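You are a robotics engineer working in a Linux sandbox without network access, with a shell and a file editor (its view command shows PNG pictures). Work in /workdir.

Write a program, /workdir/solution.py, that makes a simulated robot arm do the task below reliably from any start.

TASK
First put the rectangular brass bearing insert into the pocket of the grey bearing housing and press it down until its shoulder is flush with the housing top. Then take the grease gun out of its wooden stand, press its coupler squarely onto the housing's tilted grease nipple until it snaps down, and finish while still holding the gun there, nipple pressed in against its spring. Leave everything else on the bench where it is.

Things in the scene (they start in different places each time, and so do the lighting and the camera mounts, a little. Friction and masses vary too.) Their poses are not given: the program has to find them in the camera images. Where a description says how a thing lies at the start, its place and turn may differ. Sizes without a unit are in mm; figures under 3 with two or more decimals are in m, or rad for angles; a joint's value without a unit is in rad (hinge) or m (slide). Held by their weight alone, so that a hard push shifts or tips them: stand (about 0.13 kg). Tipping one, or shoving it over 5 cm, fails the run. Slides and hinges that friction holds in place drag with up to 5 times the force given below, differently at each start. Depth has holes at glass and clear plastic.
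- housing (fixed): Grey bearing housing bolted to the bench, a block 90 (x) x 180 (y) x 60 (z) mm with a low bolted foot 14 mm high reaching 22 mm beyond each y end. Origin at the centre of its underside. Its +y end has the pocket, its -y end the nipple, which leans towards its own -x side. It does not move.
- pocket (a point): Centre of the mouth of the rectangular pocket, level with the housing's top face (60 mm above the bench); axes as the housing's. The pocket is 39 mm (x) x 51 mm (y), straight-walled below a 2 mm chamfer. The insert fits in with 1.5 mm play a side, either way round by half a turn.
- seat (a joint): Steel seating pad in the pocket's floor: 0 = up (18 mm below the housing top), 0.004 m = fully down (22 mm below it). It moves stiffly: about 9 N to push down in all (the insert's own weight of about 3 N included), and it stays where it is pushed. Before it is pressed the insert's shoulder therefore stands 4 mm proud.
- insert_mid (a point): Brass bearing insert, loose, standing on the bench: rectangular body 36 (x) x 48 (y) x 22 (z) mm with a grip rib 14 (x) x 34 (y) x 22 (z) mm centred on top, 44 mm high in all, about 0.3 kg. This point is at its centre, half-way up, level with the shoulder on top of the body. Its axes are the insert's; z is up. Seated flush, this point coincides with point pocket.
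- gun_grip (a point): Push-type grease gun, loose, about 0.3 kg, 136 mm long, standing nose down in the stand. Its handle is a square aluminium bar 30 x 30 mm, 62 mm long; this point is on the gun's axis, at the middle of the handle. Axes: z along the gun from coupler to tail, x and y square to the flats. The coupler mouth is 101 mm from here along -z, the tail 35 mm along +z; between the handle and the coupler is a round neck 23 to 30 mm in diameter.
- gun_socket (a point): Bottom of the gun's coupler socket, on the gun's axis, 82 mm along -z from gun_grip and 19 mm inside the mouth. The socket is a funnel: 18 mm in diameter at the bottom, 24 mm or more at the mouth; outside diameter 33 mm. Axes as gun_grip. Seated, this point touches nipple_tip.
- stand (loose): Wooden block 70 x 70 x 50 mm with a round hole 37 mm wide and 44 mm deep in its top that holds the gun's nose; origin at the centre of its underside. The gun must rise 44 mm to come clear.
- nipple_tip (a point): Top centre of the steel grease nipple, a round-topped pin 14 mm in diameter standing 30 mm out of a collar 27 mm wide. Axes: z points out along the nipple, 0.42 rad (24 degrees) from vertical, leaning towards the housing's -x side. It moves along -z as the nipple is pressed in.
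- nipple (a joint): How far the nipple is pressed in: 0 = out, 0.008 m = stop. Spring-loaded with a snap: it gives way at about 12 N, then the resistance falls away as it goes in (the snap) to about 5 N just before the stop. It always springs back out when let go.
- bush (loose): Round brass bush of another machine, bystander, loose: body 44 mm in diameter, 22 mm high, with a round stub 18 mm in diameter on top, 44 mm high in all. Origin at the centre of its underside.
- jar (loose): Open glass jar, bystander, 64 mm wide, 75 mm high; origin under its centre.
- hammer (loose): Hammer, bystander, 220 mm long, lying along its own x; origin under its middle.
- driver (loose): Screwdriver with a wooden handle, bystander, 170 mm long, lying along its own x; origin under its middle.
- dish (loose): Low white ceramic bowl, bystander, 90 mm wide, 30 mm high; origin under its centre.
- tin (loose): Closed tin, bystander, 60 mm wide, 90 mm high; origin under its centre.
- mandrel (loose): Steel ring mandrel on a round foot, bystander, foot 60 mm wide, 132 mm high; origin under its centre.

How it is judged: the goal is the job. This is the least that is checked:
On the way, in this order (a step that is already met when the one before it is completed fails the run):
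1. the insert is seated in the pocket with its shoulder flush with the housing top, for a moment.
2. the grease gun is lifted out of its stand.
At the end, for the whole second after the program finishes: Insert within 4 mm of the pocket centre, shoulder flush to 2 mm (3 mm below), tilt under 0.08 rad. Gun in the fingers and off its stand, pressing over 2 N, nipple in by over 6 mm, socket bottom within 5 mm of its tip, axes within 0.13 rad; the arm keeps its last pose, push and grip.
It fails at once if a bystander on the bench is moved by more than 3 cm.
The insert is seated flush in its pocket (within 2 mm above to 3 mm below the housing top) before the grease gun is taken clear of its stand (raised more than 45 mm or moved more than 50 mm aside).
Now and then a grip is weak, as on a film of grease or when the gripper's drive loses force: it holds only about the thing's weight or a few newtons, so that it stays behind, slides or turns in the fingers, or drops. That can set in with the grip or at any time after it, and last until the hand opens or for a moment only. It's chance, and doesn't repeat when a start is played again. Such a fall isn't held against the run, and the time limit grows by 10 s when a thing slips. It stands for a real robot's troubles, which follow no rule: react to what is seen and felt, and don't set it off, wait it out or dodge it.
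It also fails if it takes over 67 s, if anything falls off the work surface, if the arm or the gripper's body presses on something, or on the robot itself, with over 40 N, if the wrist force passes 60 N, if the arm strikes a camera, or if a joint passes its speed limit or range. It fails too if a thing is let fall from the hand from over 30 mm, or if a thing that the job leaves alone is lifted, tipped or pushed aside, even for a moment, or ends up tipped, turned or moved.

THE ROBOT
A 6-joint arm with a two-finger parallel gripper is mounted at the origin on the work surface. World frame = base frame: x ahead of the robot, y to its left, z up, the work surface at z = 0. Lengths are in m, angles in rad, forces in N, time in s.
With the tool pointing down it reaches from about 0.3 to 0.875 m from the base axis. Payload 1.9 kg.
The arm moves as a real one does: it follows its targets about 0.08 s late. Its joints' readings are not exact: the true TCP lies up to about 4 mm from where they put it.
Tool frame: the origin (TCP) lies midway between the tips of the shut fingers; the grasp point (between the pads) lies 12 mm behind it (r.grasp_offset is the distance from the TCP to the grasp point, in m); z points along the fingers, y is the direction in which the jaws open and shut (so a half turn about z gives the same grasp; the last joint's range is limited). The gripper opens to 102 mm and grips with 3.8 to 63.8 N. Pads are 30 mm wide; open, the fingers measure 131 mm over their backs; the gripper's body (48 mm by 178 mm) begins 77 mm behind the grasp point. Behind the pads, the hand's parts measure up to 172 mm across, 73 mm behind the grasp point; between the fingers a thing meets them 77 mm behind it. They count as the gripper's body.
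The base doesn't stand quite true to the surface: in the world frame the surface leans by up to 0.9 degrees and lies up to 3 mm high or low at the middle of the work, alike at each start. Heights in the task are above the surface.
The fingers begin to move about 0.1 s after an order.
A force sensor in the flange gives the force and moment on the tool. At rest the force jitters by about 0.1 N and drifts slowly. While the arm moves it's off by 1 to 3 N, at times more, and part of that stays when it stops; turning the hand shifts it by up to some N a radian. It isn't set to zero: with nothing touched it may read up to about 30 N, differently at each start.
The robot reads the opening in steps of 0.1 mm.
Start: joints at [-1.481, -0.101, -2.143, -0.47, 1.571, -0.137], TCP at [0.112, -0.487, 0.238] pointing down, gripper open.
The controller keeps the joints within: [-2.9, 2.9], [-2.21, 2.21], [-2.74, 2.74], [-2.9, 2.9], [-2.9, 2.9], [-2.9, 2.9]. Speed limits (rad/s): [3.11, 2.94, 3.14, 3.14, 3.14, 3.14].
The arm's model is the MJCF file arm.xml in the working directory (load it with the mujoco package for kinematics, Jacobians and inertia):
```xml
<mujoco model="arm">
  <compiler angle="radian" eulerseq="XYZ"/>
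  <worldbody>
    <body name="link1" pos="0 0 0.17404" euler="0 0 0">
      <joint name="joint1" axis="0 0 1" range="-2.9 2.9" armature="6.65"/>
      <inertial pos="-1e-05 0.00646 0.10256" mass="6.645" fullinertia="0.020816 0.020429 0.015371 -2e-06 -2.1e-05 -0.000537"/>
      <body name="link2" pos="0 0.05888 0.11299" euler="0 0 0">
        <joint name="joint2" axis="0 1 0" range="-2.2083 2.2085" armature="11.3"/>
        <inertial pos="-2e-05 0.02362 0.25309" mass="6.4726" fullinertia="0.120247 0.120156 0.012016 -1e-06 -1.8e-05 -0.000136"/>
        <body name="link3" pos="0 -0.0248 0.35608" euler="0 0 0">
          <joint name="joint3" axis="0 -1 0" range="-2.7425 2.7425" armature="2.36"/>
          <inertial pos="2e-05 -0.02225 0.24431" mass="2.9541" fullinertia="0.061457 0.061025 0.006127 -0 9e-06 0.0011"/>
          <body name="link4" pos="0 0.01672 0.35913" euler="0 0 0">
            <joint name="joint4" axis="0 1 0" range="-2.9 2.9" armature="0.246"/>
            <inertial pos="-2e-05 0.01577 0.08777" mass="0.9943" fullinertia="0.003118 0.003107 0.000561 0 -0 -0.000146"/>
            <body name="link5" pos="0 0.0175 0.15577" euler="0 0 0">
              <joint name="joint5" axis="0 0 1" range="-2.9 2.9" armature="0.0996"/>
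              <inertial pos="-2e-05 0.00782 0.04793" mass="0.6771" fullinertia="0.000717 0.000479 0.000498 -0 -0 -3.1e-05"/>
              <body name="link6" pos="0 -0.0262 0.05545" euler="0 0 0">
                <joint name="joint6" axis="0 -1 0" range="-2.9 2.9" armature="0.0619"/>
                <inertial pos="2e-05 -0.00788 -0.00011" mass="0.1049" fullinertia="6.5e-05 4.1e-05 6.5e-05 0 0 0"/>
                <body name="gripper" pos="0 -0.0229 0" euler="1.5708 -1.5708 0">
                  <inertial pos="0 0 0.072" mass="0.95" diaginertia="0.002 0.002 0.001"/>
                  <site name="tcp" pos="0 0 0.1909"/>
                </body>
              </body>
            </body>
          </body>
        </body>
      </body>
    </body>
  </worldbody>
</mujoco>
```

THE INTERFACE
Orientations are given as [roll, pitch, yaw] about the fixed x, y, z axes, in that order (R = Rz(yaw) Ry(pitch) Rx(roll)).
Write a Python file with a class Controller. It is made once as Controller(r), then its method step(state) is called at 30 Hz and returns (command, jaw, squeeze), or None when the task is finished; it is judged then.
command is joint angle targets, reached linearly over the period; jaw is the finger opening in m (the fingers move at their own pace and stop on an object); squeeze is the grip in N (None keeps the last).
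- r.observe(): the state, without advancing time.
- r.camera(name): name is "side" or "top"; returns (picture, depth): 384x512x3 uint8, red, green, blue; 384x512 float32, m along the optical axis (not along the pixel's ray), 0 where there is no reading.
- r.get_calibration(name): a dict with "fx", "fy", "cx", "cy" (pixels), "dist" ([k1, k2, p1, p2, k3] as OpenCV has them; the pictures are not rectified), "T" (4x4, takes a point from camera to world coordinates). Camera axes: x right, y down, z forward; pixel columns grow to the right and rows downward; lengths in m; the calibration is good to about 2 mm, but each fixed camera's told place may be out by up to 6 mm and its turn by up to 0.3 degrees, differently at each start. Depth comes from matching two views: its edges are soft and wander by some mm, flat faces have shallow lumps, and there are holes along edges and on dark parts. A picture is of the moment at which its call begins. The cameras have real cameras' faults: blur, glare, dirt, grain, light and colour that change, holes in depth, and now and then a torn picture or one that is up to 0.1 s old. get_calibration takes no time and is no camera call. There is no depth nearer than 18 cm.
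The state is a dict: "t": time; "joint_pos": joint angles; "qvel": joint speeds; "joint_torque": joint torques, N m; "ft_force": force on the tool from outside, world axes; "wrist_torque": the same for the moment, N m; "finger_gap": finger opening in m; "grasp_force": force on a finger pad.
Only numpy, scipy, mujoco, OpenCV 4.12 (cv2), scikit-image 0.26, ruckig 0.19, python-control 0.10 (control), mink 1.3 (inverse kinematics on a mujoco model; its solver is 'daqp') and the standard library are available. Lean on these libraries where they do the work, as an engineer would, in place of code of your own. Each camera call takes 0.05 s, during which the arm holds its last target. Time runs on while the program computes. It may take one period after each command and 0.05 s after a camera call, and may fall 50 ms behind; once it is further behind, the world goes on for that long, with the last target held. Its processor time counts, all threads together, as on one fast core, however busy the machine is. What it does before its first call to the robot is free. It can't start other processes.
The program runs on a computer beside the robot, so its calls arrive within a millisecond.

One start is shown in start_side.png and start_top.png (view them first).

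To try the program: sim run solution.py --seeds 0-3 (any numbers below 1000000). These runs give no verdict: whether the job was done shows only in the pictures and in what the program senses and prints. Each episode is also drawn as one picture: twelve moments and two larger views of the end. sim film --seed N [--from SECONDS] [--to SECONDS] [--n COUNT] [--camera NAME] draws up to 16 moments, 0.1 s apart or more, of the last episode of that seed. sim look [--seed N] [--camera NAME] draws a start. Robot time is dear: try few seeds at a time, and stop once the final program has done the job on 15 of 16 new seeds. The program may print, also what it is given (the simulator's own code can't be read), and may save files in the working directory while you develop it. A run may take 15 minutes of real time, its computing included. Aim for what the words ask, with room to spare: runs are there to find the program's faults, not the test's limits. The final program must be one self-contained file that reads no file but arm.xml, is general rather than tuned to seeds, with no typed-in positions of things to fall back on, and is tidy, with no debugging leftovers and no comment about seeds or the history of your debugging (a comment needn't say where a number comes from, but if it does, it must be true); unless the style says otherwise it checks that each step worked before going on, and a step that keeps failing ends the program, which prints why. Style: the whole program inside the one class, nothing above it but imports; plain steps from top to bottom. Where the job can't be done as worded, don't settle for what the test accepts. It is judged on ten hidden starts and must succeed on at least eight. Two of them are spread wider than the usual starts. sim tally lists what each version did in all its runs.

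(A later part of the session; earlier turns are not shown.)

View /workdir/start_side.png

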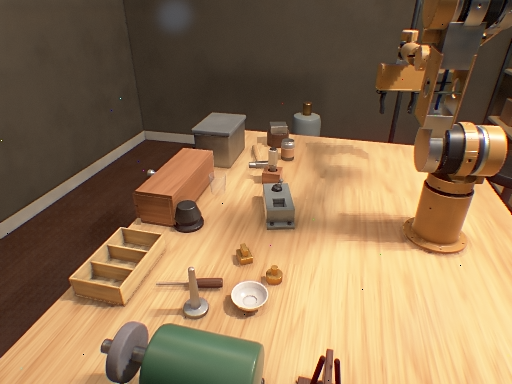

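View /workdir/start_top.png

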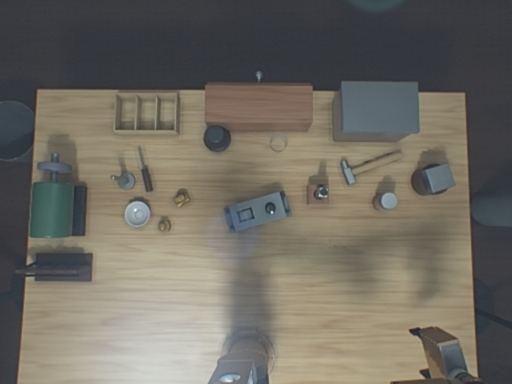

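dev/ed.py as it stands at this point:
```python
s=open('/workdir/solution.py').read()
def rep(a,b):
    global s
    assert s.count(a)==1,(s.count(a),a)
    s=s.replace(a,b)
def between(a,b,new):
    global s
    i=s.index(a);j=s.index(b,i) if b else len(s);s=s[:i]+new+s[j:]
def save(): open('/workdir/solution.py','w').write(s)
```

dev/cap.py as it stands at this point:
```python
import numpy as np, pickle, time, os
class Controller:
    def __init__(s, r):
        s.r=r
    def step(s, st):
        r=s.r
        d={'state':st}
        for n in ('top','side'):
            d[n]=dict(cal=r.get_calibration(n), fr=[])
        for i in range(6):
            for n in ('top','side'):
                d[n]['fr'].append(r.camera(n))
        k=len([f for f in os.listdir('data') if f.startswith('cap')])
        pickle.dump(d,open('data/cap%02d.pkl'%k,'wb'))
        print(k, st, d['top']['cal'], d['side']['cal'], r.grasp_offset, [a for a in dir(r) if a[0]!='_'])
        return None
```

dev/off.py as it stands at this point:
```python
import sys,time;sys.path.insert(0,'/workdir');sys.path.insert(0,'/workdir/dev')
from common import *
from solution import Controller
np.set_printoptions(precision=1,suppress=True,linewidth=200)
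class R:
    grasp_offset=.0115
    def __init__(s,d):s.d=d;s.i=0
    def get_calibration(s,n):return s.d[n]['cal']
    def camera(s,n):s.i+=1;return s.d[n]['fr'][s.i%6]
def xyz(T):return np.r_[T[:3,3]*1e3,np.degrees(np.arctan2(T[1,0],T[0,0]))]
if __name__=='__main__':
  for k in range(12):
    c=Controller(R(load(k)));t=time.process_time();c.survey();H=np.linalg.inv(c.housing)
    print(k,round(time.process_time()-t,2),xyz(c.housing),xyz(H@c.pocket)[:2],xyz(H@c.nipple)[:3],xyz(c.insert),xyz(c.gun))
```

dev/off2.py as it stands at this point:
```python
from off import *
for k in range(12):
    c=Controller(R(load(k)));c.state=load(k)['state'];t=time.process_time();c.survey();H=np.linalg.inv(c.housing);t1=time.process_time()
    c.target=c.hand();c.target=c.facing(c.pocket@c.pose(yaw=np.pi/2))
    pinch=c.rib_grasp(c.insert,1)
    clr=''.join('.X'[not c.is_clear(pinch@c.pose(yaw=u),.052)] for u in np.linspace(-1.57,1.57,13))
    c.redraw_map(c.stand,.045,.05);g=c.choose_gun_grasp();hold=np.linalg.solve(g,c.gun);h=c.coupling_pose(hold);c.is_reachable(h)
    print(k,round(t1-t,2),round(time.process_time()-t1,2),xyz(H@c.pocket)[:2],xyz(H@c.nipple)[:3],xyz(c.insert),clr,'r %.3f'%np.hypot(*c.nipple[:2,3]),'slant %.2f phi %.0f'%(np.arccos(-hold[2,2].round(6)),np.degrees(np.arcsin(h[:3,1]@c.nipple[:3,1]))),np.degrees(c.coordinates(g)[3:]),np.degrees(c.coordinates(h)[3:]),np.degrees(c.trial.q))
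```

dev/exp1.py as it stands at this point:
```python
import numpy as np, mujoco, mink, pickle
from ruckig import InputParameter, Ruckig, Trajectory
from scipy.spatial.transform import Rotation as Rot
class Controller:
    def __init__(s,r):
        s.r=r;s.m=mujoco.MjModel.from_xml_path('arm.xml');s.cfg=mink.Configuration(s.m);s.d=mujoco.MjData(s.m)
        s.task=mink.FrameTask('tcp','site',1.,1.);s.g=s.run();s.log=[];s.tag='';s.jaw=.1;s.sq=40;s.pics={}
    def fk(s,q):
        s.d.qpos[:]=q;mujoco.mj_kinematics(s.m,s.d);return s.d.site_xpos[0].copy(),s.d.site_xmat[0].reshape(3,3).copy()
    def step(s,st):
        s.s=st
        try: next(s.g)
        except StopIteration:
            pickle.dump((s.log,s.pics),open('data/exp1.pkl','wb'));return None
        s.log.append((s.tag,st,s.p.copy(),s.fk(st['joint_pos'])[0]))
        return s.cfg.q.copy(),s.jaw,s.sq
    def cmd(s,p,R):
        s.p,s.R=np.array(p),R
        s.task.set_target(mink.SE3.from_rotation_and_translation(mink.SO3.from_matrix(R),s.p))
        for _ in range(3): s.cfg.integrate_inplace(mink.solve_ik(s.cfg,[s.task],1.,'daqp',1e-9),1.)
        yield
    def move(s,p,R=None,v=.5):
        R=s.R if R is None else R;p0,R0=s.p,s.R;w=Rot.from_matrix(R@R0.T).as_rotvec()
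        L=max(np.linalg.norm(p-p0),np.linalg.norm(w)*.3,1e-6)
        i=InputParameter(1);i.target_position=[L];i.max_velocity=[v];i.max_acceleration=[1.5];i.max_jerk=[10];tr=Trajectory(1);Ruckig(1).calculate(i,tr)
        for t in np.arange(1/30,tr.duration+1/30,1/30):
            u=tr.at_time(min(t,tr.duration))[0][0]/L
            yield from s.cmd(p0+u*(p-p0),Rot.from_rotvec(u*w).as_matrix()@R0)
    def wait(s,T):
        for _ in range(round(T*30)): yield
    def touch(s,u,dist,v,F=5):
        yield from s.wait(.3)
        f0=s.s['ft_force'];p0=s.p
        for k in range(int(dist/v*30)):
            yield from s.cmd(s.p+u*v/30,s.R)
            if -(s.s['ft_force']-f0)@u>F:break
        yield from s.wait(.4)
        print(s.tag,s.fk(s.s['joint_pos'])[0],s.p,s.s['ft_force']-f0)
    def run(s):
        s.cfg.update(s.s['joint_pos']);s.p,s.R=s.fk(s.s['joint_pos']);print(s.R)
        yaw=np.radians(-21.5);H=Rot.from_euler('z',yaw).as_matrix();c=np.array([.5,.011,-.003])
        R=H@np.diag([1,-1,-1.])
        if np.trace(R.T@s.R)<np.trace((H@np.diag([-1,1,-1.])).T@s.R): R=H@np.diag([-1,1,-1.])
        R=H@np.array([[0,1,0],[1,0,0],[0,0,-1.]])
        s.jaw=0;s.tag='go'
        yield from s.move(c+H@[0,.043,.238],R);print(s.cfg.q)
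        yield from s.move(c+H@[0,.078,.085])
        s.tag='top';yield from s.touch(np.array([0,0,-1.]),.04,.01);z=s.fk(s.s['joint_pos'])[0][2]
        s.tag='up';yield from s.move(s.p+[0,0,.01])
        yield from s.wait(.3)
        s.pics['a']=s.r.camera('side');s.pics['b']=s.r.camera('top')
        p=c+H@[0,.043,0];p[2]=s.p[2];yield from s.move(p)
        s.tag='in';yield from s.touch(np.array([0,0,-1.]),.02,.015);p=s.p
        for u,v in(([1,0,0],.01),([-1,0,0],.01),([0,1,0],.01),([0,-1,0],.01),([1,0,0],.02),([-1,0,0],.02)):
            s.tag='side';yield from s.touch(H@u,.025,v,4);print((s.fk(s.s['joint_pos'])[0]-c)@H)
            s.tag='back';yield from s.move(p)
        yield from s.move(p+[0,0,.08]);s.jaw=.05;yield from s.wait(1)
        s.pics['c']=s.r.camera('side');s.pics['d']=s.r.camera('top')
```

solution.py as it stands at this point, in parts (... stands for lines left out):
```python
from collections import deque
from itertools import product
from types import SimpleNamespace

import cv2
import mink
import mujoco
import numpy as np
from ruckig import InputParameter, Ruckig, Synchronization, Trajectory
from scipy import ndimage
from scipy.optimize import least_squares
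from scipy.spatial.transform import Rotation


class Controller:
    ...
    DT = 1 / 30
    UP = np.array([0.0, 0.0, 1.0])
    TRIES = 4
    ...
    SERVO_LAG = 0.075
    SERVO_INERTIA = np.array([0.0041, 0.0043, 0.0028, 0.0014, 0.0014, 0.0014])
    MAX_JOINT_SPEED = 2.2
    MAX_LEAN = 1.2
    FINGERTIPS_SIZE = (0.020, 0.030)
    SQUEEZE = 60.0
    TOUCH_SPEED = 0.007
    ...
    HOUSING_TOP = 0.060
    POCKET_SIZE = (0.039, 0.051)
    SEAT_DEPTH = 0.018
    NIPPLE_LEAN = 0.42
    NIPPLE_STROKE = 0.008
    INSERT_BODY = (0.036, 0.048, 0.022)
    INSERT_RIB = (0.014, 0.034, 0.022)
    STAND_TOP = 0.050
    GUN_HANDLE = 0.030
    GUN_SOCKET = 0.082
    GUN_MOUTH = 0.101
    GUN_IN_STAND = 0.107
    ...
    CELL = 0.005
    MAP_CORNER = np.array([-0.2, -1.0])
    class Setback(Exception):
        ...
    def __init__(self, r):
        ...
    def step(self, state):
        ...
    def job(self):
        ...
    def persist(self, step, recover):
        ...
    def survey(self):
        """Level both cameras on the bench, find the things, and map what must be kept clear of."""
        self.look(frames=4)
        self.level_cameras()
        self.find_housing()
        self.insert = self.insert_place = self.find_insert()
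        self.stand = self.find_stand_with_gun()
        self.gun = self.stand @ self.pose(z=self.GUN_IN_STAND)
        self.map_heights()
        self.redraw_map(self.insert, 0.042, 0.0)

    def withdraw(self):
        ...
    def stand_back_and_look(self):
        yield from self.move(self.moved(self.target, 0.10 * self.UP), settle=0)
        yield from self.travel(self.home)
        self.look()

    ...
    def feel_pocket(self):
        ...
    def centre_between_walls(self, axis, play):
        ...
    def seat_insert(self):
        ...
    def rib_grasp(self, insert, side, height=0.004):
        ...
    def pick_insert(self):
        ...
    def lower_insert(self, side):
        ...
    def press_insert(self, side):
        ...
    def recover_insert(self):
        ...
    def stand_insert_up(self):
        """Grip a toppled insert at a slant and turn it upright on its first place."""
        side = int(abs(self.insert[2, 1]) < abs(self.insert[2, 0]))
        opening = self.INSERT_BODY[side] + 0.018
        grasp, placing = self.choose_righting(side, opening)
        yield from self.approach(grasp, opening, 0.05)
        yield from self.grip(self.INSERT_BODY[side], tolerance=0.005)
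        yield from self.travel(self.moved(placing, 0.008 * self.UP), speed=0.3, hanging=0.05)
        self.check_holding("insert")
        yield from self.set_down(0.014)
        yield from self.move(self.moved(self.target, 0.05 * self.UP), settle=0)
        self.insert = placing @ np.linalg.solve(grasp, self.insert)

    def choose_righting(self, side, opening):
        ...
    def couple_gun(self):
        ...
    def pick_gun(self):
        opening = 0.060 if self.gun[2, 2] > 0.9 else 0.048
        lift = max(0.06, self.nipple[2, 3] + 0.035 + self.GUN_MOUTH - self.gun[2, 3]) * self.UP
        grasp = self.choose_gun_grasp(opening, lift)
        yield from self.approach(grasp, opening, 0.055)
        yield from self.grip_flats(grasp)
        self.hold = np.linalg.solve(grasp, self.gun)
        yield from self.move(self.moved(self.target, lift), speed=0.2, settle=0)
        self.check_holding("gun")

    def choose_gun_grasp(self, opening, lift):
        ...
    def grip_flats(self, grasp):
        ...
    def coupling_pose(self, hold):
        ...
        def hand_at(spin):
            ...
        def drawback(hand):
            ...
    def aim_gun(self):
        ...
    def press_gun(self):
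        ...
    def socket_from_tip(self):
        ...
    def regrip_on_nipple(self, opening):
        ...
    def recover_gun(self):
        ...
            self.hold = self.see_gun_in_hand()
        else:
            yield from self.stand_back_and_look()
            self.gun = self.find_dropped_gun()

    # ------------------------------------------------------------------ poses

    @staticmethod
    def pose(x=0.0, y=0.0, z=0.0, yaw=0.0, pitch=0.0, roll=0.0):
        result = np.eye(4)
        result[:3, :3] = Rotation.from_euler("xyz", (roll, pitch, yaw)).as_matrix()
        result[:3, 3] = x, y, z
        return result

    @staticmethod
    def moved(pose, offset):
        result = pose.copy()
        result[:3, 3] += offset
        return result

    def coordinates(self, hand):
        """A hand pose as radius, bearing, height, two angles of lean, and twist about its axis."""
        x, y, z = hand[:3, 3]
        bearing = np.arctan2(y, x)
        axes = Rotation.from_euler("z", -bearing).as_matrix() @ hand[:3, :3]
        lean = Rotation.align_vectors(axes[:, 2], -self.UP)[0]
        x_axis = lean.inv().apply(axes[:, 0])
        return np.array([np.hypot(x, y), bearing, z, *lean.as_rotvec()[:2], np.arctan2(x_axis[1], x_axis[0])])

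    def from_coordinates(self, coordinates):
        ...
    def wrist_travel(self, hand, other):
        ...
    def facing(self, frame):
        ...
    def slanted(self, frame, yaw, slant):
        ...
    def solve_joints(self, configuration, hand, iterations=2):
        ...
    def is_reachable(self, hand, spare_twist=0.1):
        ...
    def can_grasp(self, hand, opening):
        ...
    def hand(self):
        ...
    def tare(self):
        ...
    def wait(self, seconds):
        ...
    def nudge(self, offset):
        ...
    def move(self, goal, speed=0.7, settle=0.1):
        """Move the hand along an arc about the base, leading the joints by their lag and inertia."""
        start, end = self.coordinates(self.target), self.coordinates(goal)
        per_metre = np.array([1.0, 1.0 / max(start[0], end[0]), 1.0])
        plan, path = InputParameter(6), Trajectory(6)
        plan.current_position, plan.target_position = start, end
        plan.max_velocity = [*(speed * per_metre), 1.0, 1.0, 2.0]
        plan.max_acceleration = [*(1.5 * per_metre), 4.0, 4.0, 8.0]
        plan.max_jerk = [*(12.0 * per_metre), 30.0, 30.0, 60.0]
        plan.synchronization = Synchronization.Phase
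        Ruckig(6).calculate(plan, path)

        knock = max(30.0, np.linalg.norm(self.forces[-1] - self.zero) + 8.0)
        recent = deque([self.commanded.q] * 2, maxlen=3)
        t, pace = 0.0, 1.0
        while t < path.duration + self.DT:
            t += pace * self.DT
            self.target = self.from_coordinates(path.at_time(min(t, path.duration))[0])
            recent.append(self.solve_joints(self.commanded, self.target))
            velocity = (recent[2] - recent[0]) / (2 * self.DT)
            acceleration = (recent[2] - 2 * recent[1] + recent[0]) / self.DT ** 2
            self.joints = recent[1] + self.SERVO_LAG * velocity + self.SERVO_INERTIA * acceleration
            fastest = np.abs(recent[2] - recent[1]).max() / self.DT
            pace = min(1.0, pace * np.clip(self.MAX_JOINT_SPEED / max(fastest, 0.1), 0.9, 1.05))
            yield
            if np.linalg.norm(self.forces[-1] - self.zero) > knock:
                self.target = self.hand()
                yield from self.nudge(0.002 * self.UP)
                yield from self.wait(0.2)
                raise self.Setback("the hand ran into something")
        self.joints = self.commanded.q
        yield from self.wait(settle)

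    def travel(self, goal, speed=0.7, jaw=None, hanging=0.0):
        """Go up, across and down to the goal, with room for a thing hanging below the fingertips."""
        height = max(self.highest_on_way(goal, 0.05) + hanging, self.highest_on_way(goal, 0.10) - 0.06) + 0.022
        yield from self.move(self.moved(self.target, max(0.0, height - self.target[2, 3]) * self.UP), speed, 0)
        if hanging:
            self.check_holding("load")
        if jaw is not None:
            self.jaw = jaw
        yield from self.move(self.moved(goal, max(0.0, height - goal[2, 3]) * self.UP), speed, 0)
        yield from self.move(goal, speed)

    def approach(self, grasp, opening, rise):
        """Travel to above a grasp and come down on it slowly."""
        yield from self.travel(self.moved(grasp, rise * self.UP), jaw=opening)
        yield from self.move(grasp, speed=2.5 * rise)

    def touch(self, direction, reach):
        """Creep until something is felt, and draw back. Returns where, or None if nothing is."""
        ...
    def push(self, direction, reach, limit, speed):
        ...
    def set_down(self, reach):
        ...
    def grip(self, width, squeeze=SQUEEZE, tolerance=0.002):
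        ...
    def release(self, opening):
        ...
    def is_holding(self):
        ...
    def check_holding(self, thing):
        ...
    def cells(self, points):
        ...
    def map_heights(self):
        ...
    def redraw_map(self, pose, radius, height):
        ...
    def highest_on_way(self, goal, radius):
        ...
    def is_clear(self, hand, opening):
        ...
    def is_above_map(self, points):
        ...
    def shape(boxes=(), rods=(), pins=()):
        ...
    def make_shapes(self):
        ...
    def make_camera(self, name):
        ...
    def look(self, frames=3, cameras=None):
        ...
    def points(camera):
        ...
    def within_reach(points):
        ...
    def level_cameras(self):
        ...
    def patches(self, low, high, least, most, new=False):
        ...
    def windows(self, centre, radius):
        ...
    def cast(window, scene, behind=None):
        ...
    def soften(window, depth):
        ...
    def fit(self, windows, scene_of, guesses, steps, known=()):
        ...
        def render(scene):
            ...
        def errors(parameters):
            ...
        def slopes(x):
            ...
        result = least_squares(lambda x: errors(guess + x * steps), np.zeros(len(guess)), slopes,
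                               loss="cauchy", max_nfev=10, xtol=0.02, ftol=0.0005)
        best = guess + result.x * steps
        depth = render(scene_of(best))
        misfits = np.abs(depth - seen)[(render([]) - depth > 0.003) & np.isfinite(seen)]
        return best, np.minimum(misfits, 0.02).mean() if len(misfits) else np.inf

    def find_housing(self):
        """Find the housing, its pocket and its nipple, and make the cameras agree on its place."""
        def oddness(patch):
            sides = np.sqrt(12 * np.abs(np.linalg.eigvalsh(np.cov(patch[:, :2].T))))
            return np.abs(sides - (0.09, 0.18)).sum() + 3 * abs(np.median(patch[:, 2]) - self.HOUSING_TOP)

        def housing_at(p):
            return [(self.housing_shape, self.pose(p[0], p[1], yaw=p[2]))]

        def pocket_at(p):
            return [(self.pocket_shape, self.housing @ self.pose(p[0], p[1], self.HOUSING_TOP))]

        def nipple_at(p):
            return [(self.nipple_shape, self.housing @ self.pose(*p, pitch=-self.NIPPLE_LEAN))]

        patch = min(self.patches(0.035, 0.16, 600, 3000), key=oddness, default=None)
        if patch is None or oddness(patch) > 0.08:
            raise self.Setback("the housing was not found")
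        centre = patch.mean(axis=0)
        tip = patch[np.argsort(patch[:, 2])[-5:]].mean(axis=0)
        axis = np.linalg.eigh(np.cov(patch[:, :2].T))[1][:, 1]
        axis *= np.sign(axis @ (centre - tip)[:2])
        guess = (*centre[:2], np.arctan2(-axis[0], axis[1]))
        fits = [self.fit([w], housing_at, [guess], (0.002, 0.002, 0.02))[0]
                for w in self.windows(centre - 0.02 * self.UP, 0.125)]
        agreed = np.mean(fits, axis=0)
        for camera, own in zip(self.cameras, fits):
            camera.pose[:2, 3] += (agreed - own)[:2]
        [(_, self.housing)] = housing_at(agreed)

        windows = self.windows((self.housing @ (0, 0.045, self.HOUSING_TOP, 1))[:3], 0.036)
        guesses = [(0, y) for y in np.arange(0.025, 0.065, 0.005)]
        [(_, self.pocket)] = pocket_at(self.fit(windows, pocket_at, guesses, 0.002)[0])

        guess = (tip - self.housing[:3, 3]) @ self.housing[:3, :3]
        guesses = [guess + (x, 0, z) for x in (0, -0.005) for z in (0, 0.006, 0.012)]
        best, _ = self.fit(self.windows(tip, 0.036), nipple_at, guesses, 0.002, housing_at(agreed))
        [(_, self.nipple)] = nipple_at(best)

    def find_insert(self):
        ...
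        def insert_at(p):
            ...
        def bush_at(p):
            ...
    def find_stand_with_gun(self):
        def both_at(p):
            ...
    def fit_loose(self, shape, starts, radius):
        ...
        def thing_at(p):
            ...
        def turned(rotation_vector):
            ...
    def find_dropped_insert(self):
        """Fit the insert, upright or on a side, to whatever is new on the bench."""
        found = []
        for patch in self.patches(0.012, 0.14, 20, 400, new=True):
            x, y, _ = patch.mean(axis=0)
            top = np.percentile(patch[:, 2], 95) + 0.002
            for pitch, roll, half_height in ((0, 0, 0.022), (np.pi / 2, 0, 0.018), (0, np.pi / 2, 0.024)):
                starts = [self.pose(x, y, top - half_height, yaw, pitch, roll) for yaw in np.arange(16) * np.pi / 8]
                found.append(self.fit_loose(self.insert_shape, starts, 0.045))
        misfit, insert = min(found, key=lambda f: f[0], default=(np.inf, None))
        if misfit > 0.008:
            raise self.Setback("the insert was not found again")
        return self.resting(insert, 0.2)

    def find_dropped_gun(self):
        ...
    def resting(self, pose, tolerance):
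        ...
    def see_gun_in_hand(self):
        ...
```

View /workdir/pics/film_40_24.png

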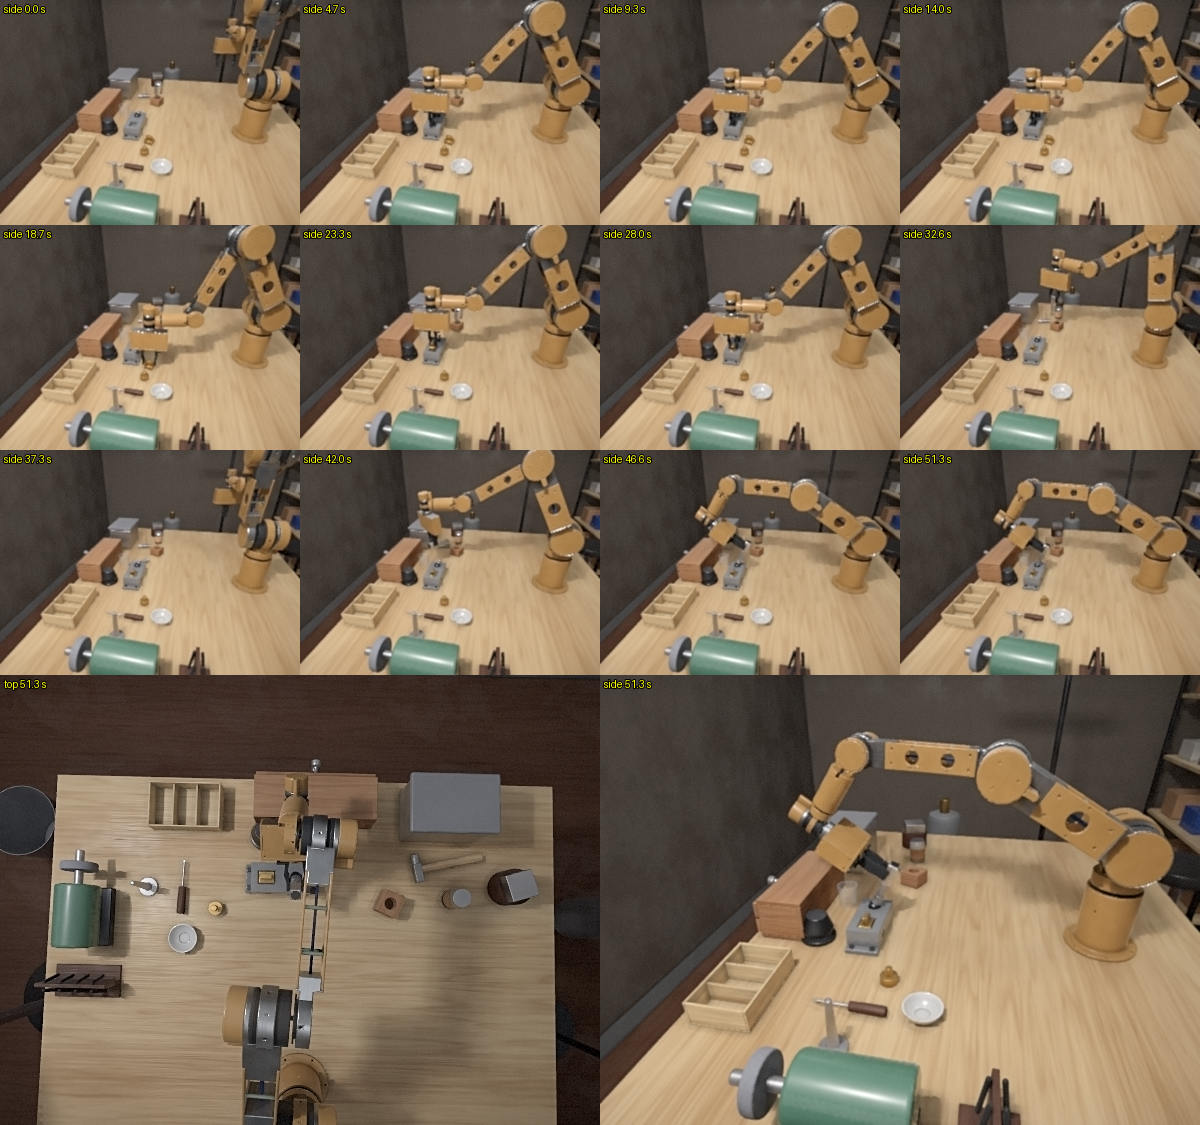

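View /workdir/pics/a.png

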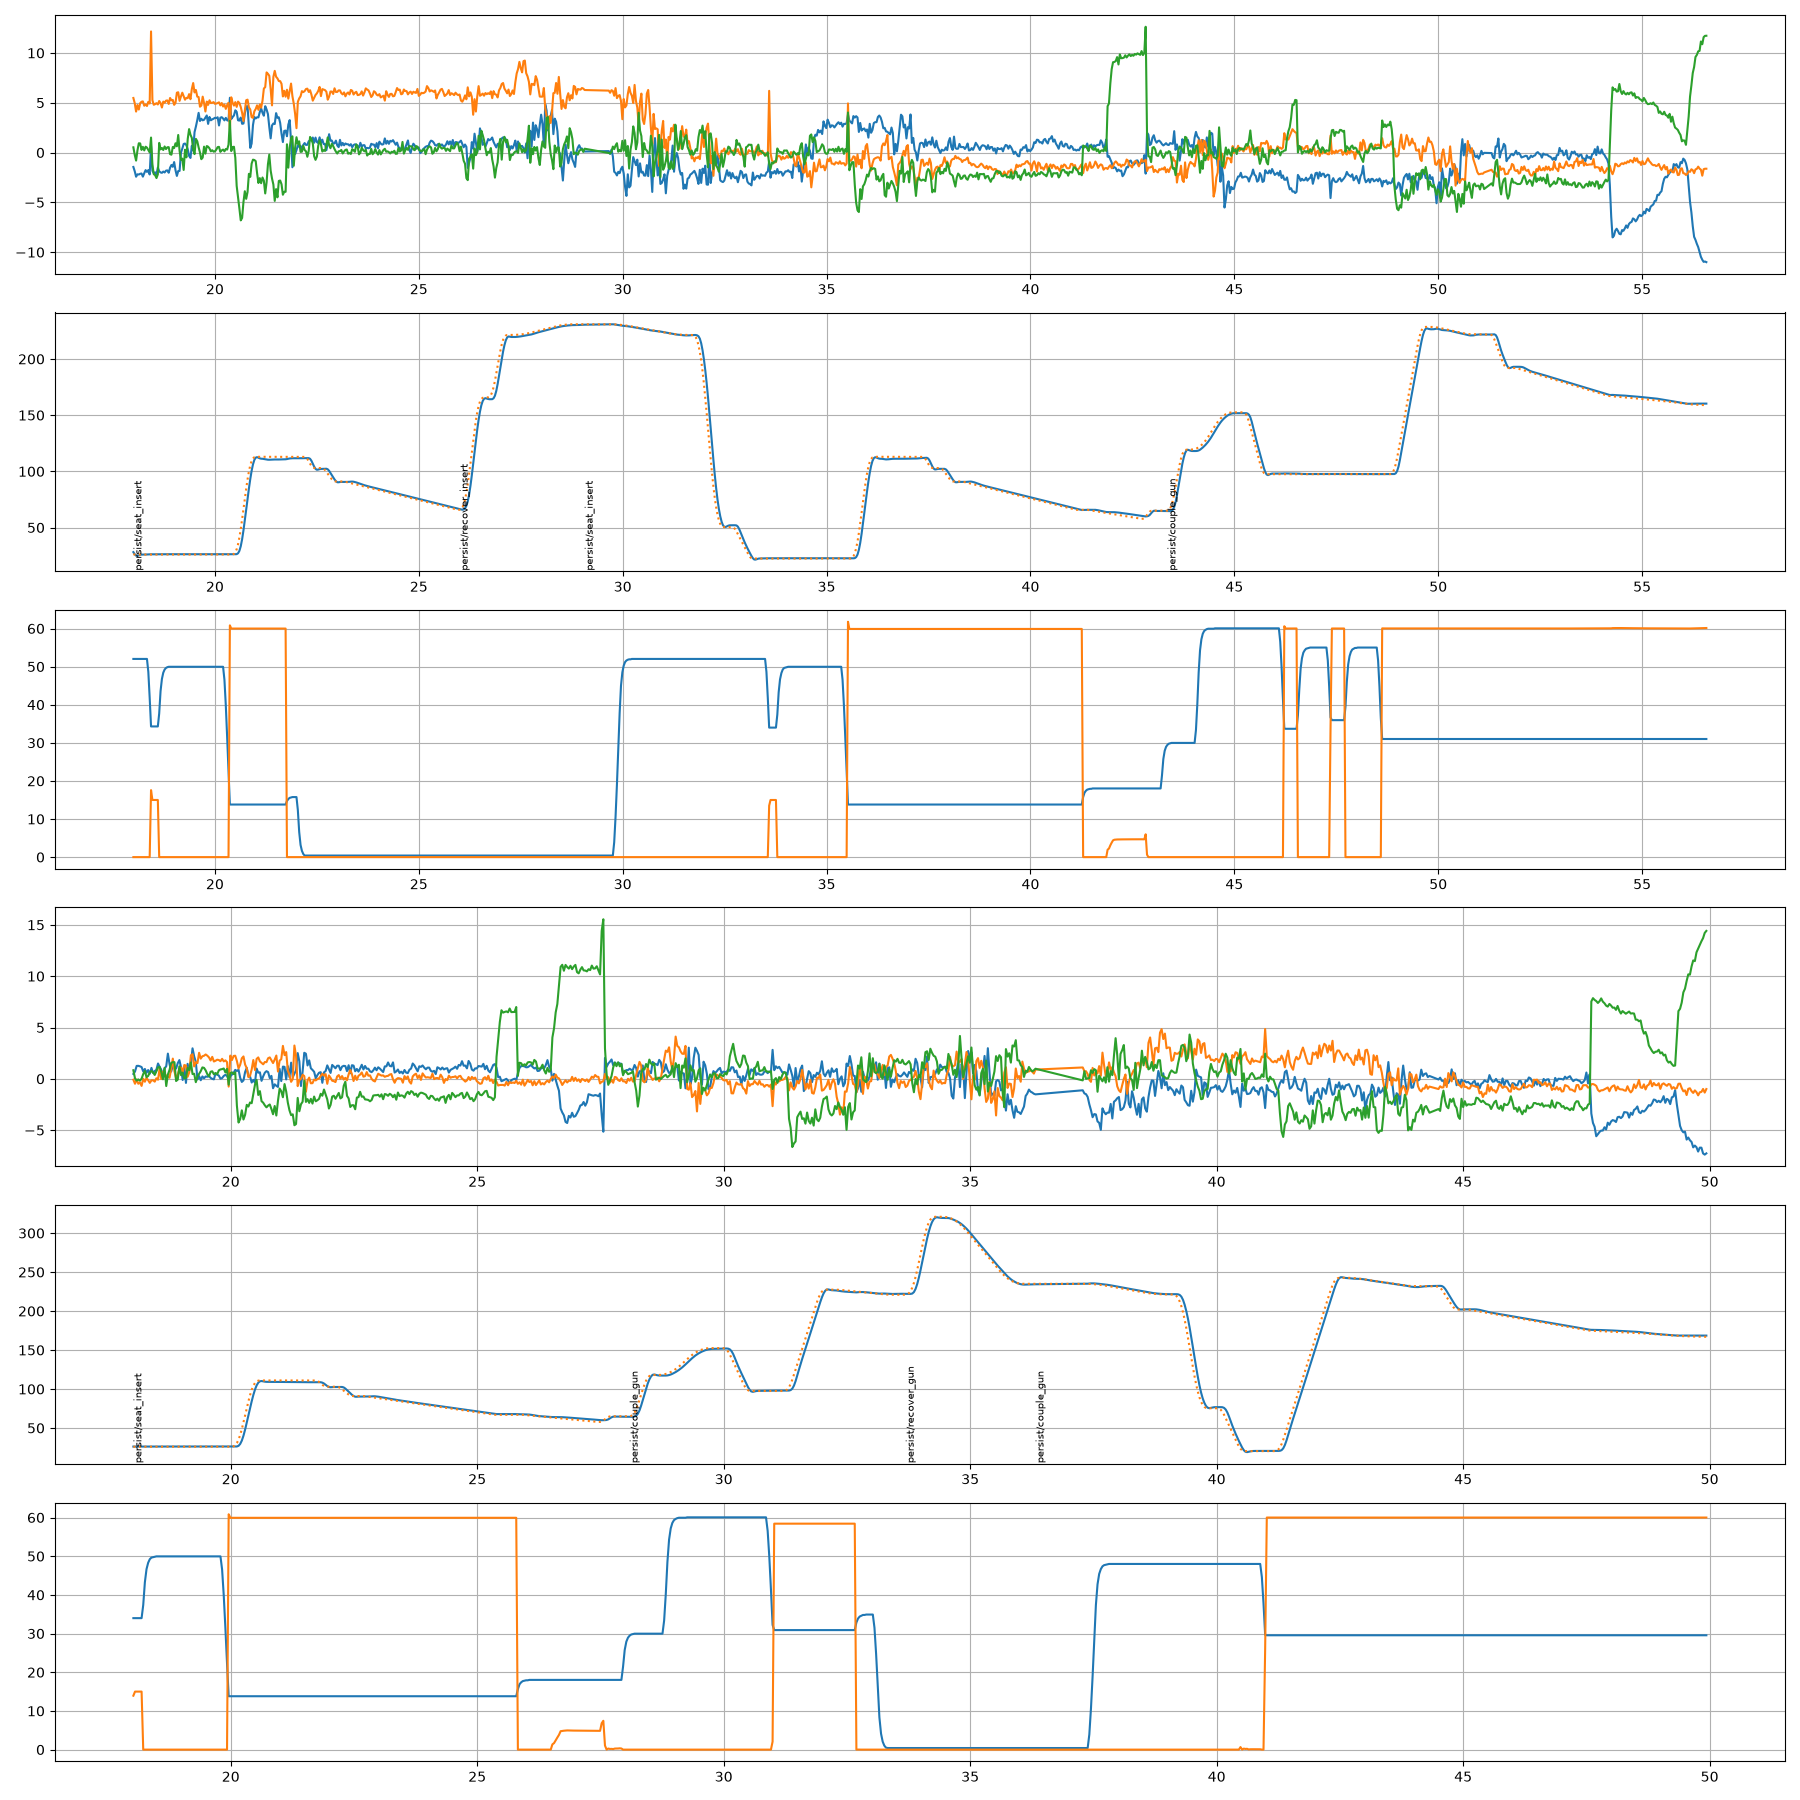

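```bash
cd /workdir; python - <<'E'
import sys;sys.path.insert(0,'dev')
from ed import *
rep('''        yield from self.move(self.moved(self.target, 0.10 * self.UP), settle=0)
        yield from self.travel(self.home)
''','''        yield from self.move(self.raised(self.target, self.home[2, 3]), settle=0)
        yield from self.move(self.home)
''')
rep('''    def coordinates(self, hand):''','''    @staticmethod
    def raised(pose, height):
        result = pose.copy()
        result[2, 3] = max(pose[2, 3], height)
        return result

    def coordinates(self, hand):''')
between("    def travel(","    def approach",'''    def travel(self, goal, speed=0.7, jaw=None, hanging=0.0):
        """Go up, across and down to the goal, with room for a load hanging below the fingertips."""
        height = max(self.highest_on_way(goal, 0.05) + hanging, self.highest_on_way(goal, 0.10) - 0.06) + 0.022
        height = max(height, goal[2, 3])
        for waypoint in (self.raised(self.target, height), self.raised(goal, height), goal):
            yield from self.move(waypoint, speed, settle=0)
            if hanging:
                self.check_holding("load")
            if jaw is not None:
                self.jaw = jaw
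        yield from self.wait(0.1)

''')
rep('''        plan, path = InputParameter(6), Trajectory(6)
        plan.current_position, plan.target_position = start, end
        plan.max_velocity = [*(speed * per_metre), 1.0, 1.0, 2.0]
        plan.max_acceleration = [*(1.5 * per_metre), 4.0, 4.0, 8.0]
        plan.max_jerk = [*(12.0 * per_metre), 30.0, 30.0, 60.0]
        plan.synchronization = Synchronization.Phase
        Ruckig(6).calculate(plan, path)
''','''        plan, path = InputParameter(1), Trajectory(1)
        plan.target_position = [1.0]
        plan.max_velocity = [min(speed / length, 2.0 / angle)]
        plan.max_acceleration = [min(1.5 / length, 8.0 / angle)]
        plan.max_jerk = [min(12.0 / length, 60.0 / angle)]
        Ruckig(1).calculate(plan, path)
''')
rep('''        per_metre = np.array([1.0, 1.0 / max(start[0], end[0]), 1.0])
''','''        length = max(np.linalg.norm((end - start)[:3] * (1, max(start[0], end[0]), 1)), 1e-5)
        angle = max(np.linalg.norm((end - start)[3:] * (2, 2, 1)), 1e-4)
''')
rep("self.from_coordinates(path.at_time(min(t, path.duration))[0])","self.from_coordinates(start + (end - start) * path.at_time(min(t, path.duration))[0])")
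rep("InputParameter, Ruckig, Synchronization, Trajectory","InputParameter, Ruckig, Trajectory")
rep("self.approach(grasp, opening, 0.055)","self.approach(grasp, opening, 0.062)")
rep('''speed=0.3, hanging=0.05)
        self.check_holding("insert")
''','''speed=0.3, hanging=0.05)
''')
rep("self.redraw_map(self.insert, 0.042, 0.0)","self.redraw_map(self.insert, 0.040, 0.0)")
rep('''        return self.resting(insert, 0.2)
''','''        insert = self.resting(insert, 0.2)
        underside = insert[2, 3] - np.abs(insert[2, :3]) @ (0.018, 0.024, 0.022)
        for support in (0.0, self.HOUSING_TOP - self.SEAT_DEPTH, self.HOUSING_TOP):
            if abs(underside - support) < 0.008:
                insert[2, 3] += support - underside
        return insert
''')
between("    def find_housing","        def housing_at",'''    def spot_housing(self):
        """A rough place, turn and nipple tip of the housing, by matching its outline to the height map."""
        self.map_heights()
        level = (np.abs(self.heights - self.HOUSING_TOP) < 0.008).astype(np.float32)
        matches = []
        for yaw in np.arange(24) * np.pi / 24:
            x, y = np.abs(np.tensordot(self.pose(yaw=-yaw)[:2, :2], np.mgrid[-26:27, -26:27] * self.CELL, 1))
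            outline = 2.0 * ((x < 0.045) & (y < 0.090)) - ((x < 0.060) & (y < 0.105))
            scores = cv2.filter2D(level, -1, outline)
            matches.append((scores.max(), yaw, np.unravel_index(scores.argmax(), scores.shape)))
        _, yaw, cell = max(matches)
        centre = np.append(self.MAP_CORNER + self.CELL * np.add(cell, 0.5), 0.04)
        cloud = self.points(self.cameras[0])
        cloud = cloud[(np.abs((cloud - centre) @ self.pose(yaw=yaw)[:3, :3]) < (0.035, 0.08, 0.08)).all(axis=2)]
        if len(cloud) < 300:
            raise self.Setback("the housing was not found")
        tip = cloud[np.argsort(cloud[:, 2])[-5:]].mean(axis=0)
        return centre, yaw + np.pi * ((tip - centre) @ self.pose(yaw=yaw)[:3, 1] > 0), tip

    def find_housing(self):
        """Find the housing, its pocket and its nipple, and make the cameras agree on its place."""
''')
between("        patch = min(self.patches(0.035","        agreed = np.mean",'''        centre, yaw, tip = self.spot_housing()
        fits, misfits = zip(*(self.fit([window], housing_at, [(*centre[:2], yaw)], (0.002, 0.002, 0.02))
                              for window in self.windows(centre, 0.125)))
        if min(misfits) > 0.007:
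            raise self.Setback("the housing was not found")
''')
save()
E
sed -i 's/range(6)/range(4)/; s/print(k, st.*/print(k)/' dev/cap.py; sed -i 's/s.i%6/s.i%len(s.d[n]["fr"])/' dev/off.py
sed -i "s/k=len(.*/k=int.from_bytes(os.urandom(3),'big')+100/" dev/cap.py
sim run dev/cap.py --seeds 100-139 | grep -c ran
cat > dev/off2.py <<'E'
from off import *
import glob
for f in sorted(glob.glob('data/cap*.pkl')):
  k=int(f[8:-4]);d=load(k)
  try:
    c=Controller(R(d));c.state=d['state'];mis=[];fit=c.fit
    def fit2(*a,**kw):
        r=fit(*a,**kw);mis.append((a[1].__name__,r[1]*1e3));return r
    c.fit=fit2;t=time.process_time();c.survey();H=np.linalg.inv(c.housing);t1=time.process_time()
    c.target=c.hand();c.target=c.facing(c.pocket@c.pose(yaw=np.pi/2));ok=c.can_grasp(c.moved(c.target,.004*c.UP),0.)
    pinch=c.rib_grasp(c.insert,1)
    clr=''.join('.X'[not c.can_grasp(pinch@c.pose(yaw=u),.052)] for u in np.linspace(-1.57,1.57,7))
    c.redraw_map(c.stand,.045,.05);g=c.choose_gun_grasp(.06,.13*c.UP);hold=np.linalg.solve(g,c.gun);h=c.coupling_pose(hold)
    M=lambda n:[round(m,1) for a,m in mis if a==n]
    i=np.argmin(M('insert_at'))
    print(np.round(xyz(c.housing)[[0,1,3]]),xyz(H@c.pocket)[:2],xyz(H@c.nipple)[:3],np.round(xyz(c.insert)[:2]),np.round(xyz(c.gun)[:2]),ok,clr,'sl %.2f phi %.0f'%(np.arccos(-hold[2,2].round(6)),np.degrees(np.arcsin(h[:3,1]@c.nipple[:3,1]))),np.array(M('housing_at')),'ins',np.sort(M('insert_at'))[:2],M('bush_at')[i],'gun',np.sort(M('both_at'))[:2],round(t1-t,1))
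  except c.Setback as e:print(k,e)
E
OMP_NUM_THREADS=1 python dev/off2.py
```

```text
40
[500.  11. -22.] [ 0.2 43.8] [-18.4 -43.2 103.4] [662. 208.] [ 481. -262.] True ....... sl 0.45 phi -0 [4.7 4.6] ins [3.5 6.1] 6.7 gun [6.4] 1.4
[512. -84. -18.] [ 0.5 44.5] [-18.7 -47.5 102.3] [655. 310.] [ 507. -317.] True .X..... sl 0.45 phi -0 [4.8 5.3] ins [2.4 7.3] 6.0 gun [7.8] 1.5
[586. -39.   4.] [ 0.1 43.1] [-19.3 -45.7 103.1] [534. 313.] [ 523. -378.] True .....X. sl 0.00 phi 0 [5.1 6.2] ins [3.1 6.4] 6.2 gun [6.7] 1.4
[527. 111. -19.] [ 0.  44.1] [-18.6 -44.9 101.4] [501. 351.] [ 482. -318.] True ....... sl 0.00 phi -0 [5.  4.2] ins [3.1 7.1] 5.8 gun [6.1] 1.5
[630.  44.  21.] [ 0.3 44.4] [-19.2 -44.6 103.9] [528. 314.] [ 516. -361.] True .....X. sl 0.00 phi 0 [4.3 5.3] ins [3.4 6.6] 6.2 gun [6.4] 1.5
[517. -93. -10.] [-0.2 43.6] [-19.6 -42.2 105.4] [692. 185.] [ 498. -284.] True .X..... sl 0.00 phi -0 [5.  6.3] ins [3.1 7.5] 5.8 gun [8.1] 1.5
[447. -74.  -5.] [-1.2 43.9] [-19.1 -45.8 101.1] [557. 324.] [ 523. -382.] True ....... sl 0.45 phi -7 [5.1 5.5] ins [3.6 6.2] 5.9 gun [6.4] 1.4
[486.  22.  13.] [-0.4 44.4] [-15.7 -44.8 102.4] [489. 364.] [ 493. -291.] True ....... sl 0.45 phi 0 [4.7 6. ] ins [3.3 6.2] 5.9 gun [6.8] 1.6
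[566. 119. -12.] [-0.5 44.4] [-18.5 -45.2 103.5] [443. 349.] [ 517. -343.] True ....... sl 0.00 phi -0 [4.5 4.4] ins [2.9 6.5] 7.2 gun [5.6] 1.4
[492.  89.  13.] [ 1.1 44.8] [-16.8 -43.1 100.5] [591. 295.] [ 469. -311.] True XX..... sl 0.45 phi 0 [5.  5.4] ins [3.1 5.7] 6.1 gun [7.8] 1.4
[585. -35. -16.] [ 0.6 44.5] [-15.5 -45.7 100.3] [532. 250.] [ 451. -271.] True ....... sl 0.00 phi -0 [4.4 5.2] ins [2.5 7.1] 7.5 gun [6.] 1.4
[534. -48. -22.] [ 0.3 45.5] [-18.  -44.6 101.7] [466. 353.] [ 400. -355.] True ....... sl 0.00 phi -0 [5.3 5.3] ins [3. 6.] 5.8 gun [5.8] 1.5
[571. -18.  -6.] [-1.9 43.8] [-18.1 -45.3 102.3] [592. 279.] [ 371. -374.] True XX..... sl 0.00 phi -0 [4.7 5.3] ins [3.1 5.8] 6.2 gun [6.2] 1.6
[475. -21. -13.] [ 0.3 44.2] [-17.4 -43.9 100.7] [498. 259.] [ 593. -363.] True ....... sl 0.45 phi -15 [4.6 5. ] ins [3.1 6. ] 5.2 gun [7.4] 1.5
[550. -77.  -4.] [-0.3 43.8] [-14.4 -47.3  99.8] [589. 208.] [ 374. -275.] True ....... sl 0.00 phi -0 [4.9 5.4] ins [3.2 6.1] 6.5 gun [5.8] 1.4
[ 700. -135.   -1.] [-0.3 43.2] [-19.7 -44.4  99.8] [668. 264.] [ 472. -229.] True ....... sl 0.00 phi 0 [5.6 5.5] ins [3.2 6.9] 5.1 gun [6.1] 1.5
[604.  27. -21.] [-0.3 45. ] [-18.2 -45.9  97.6] [580. 233.] [ 627. -233.] True ....... sl 0.00 phi -0 [5.2 4.6] ins [2.6 6.1] 5.9 gun [ 6.2 15.5] 1.8
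[494.  29. -16.] [-0.1 44.3] [-17.  -45.  100.4] [457. 217.] [ 508. -399.] True X...... sl 0.45 phi 0 [4.6 4.7] ins [2.8 7. ] 7.0 gun [6.5] 1.4
[636. -31.   4.] [-1.5 42.8] [-20.1 -44.6 105. ] [576. 181.] [ 405. -380.] True ....... sl 0.00 phi 0 [4.4 5.4] ins [3.2 6.2] 6.0 gun [5.7] 1.5
[502. -85.  21.] [-0.5 43.7] [-17.6 -44.4 104.4] [532. 301.] [ 459. -325.] True ....... sl 0.00 phi 0 [4.9 5.7] ins [2.9 6.7] 6.3 gun [6.4] 1.5
[656.  50.  21.] [-0.1 44.7] [-18.4 -43.  103.1] [585. 339.] [ 538. -352.] True .....XX sl 0.00 phi 0 [4.7 5.7] ins [2.7 6.1] 6.0 gun [6.3] 1.4
[439. -58.  -9.] [-0.9 44.3] [-18.5 -46.3 101. ] [531. 193.] [ 537. -241.] True ....... sl 0.45 phi -22 [4.9 5.6] ins [2.5 6.3] 6.3 gun [6.9] 1.4
[ 530. -109.    4.] [ 2.  43.5] [-16.8 -44.7 102.6] [449. 144.] [ 388. -190.] True ....... sl 0.00 phi 0 [4.9 6. ] ins [2.5 6.1] 5.5 gun [5.2] 1.5
[478.  43.   4.] [-1.2 44.4] [-18.8 -44.5 101.7] [644. 308.] [ 571. -133.] True ....... sl 0.45 phi 7 [4.7 5.7] ins [2.8 6. ] 6.5 gun [ 6.5 15.9] 1.9
[532. -52.   6.] [ 0.1 43.4] [-18.5 -45.  102.4] [492. 354.] [ 467. -388.] True ....... sl 0.00 phi 0 [5.1 5.8] ins [2.7 5.9] 4.9 gun [6.8] 1.4
[482. -37.  14.] [ 1.4 45.3] [-18.  -45.  105.4] [502. 172.] [ 399. -365.] True ....... sl 0.00 phi 0 [5.4 5.2] ins [3.5 5.7] 5.5 gun [6.5] 1.5
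[480.  49.  -7.] [-0.4 43.6] [-16.3 -43.7 102.2] [531. 300.] [ 472. -218.] True X...... sl 0.45 phi -8 [4.9 5. ] ins [2.6 6.1] 6.6 gun [6.3] 1.4
[484.  46.   5.] [ 0.2 44.1] [-15.9 -44.2 104. ] [557. 246.] [ 495. -209.] True XX..... sl 0.45 phi -0 [4.9 5.8] ins [3. 6.] 6.3 gun [6.5] 1.5
[ 525. -103.   -4.] [ 0.6 44. ] [-17.6 -44.8 102.1] [647. 170.] [ 449. -352.] True ....... sl 0.00 phi 0 [5.4 6.2] ins [2.8 7. ] 6.1 gun [7.2] 1.5
[555.  11. -20.] [-0.2 44.7] [-17.6 -44.  101.5] [511. 225.] [ 473. -283.] True ....... sl 0.00 phi -0 [4.6 4.8] ins [3.2 7.7] 6.5 gun [6.8] 1.5
[599. -61.   7.] [-0.7 44. ] [-18.  -42.5 103.1] [521. 265.] [ 451. -385.] True ....... sl 0.00 phi 0 [4.7 6.2] ins [2.3 5.5] 7.2 gun [6.] 1.5
[591.   3.  18.] [-0.9 44.6] [-16.6 -43.5 100.9] [646. 173.] [ 613. -328.] True ....... sl 0.00 phi 0 [4.6 5.4] ins [3.1 6.1] 7.1 gun [6.9] 1.5
[626.  99. -21.] [-1.1 44.4] [-19.3 -44.6 102. ] [575. 376.] [ 480. -266.] True ....... sl 0.00 phi -0 [4.6 5. ] ins [2.2 7.5] 5.6 gun [6.9] 1.5
[606. -57.   9.] [ 0.1 44.3] [-18.4 -44.1 102.3] [521. 297.] [ 492. -283.] True ....... sl 0.00 phi 0 [4.6 5.9] ins [2.6 5.7] 7.2 gun [7.2] 1.4
[488.  19. -17.] [-0.2 44.1] [-16.6 -45.1  97.8] [553. 215.] [ 555. -259.] True X...... sl 0.45 phi -0 [4.8 4.8] ins [3. 7.] 6.7 gun [5.7] 1.4
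[530. -65.  11.] [-0. 45.] [-16.5 -44.7 100.4] [372. 235.] [ 482. -377.] True ....... sl 0.00 phi 0 [5. 6.] ins [3.8 6.2] 5.5 gun [6.1] 1.4
[483. -13.   1.] [ 0.5 43.7] [-19.4 -45.7 103.8] [639. 172.] [ 485. -286.] True ....... sl 0.45 phi 0 [5.3 5.8] ins [2.9 6.3] 5.9 gun [6.7] 1.6
[ 448. -131.   16.] [-0.3 42.9] [-18.  -43.1 103.5] [522. 149.] [ 439. -370.] True ....... sl 0.00 phi 0 [5.  5.4] ins [2.4 5.8] 7.4 gun [7.1] 1.4
[432. -99.  22.] [ 0.1 44.7] [-18.6 -43.8 103.1] [464. 409.] [ 332. -262.] True ....... sl 0.00 phi 0 [5.2 5.5] ins [3.8 7. ] 6.5 gun [6.] 1.6
[458. -37. -14.] [-0.6 45.3] [-16.2 -44.1 100.6] [507. 189.] [ 364. -294.] True X...... sl 0.45 phi -23 [4.8 5. ] ins [2.8 6.3] 6.1 gun [6.1] 1.5
[539.  85.  12.] [-0.5 44.8] [-17.4 -44.3 100.6] [625. 298.] [ 595. -279.] True ....... sl 0.00 phi -0 [4.8 5.2] ins [2.5 5.7] 6.7 gun [6.2] 1.7
[ 645. -115.   13.] [-0.5 44.4] [-16.1 -43.2 101.3] [455. 179.] [ 503. -259.] True ....... sl 0.00 phi 0 [4.8 6.8] ins [3.  6.4] 6.5 gun [7.] 1.4
[478.  23. -13.] [ 0. 45.] [-18.3 -42.7 104. ] [594. 167.] [ 421. -205.] True X...... sl 0.45 phi 8 [4.9 5.1] ins [3.7 6.2] 6.3 gun [6.2] 1.5
[ 701. -129.    8.] [-0.7 44.3] [-18.2 -44.6 100.8] [488. 266.] [ 479. -323.] True .....XX sl 0.00 phi 0 [4.6 6. ] ins [3.4 6.8] 6.5 gun [6.4] 1.4
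[609. -80.  -6.] [ 0.  43.1] [-17.2 -44.3 101.4] [526. 174.] [ 347. -305.] True ....... sl 0.00 phi -0 [4.8 6.1] ins [3.3 6.7] 6.3 gun [5.5] 1.5
[499. -44.  22.] [-0.3 44.1] [-17.1 -43.6 101.1] [677. 226.] [ 466. -296.] True ....... sl 0.00 phi 0 [5.  5.3] ins [2.7 5.8] 6.3 gun [6.3] 1.4
[514. -50.   1.] [ 0.4 44.9] [-19.6 -42.9 104.1] [474. 385.] [ 478. -327.] True ....... sl 0.00 phi 0 [5.2 4.9] ins [3.2 6.4] 5.7 gun [5.9] 1.5
[564. -45. -15.] [ 0.1 44.9] [-19.3 -45.  103.3] [391. 391.] [ 471. -352.] True ....... sl 0.00 phi -0 [4.7 5. ] ins [2.5 5.7] 6.8 gun [6.2] 1.4
[603. -91.  -6.] [ 0.  44.6] [-15.2 -42.9 100.5] [444. 177.] [ 480. -262.] True ....... sl 0.00 phi -0 [5.1 5. ] ins [3.5 7.1] 6.9 gun [6.2] 1.4
[434.  65.  19.] [ 0.9 44. ] [-17.4 -46.2  98.6] [585. 280.] [ 482. -324.] True ....... sl 0.45 phi 0 [4.5 4.7] ins [3.  6.6] 5.4 gun [7.] 1.5
[557.  20. -16.] [ 0.1 44.6] [-21.  -45.1 102. ] [413. 302.] [ 357. -315.] True X...... sl 0.00 phi -0 [4.9 4.9] ins [2.5 6.7] 6.6 gun [6.2] 1.5
[578. -77.  18.] [-0.6 44.3] [-18.2 -45.  101.2] [437. 302.] [ 480. -204.] True ....... sl 0.00 phi 0 [4.9 6.5] ins [2.8 7.3] 6.6 gun [6.3] 1.5
```

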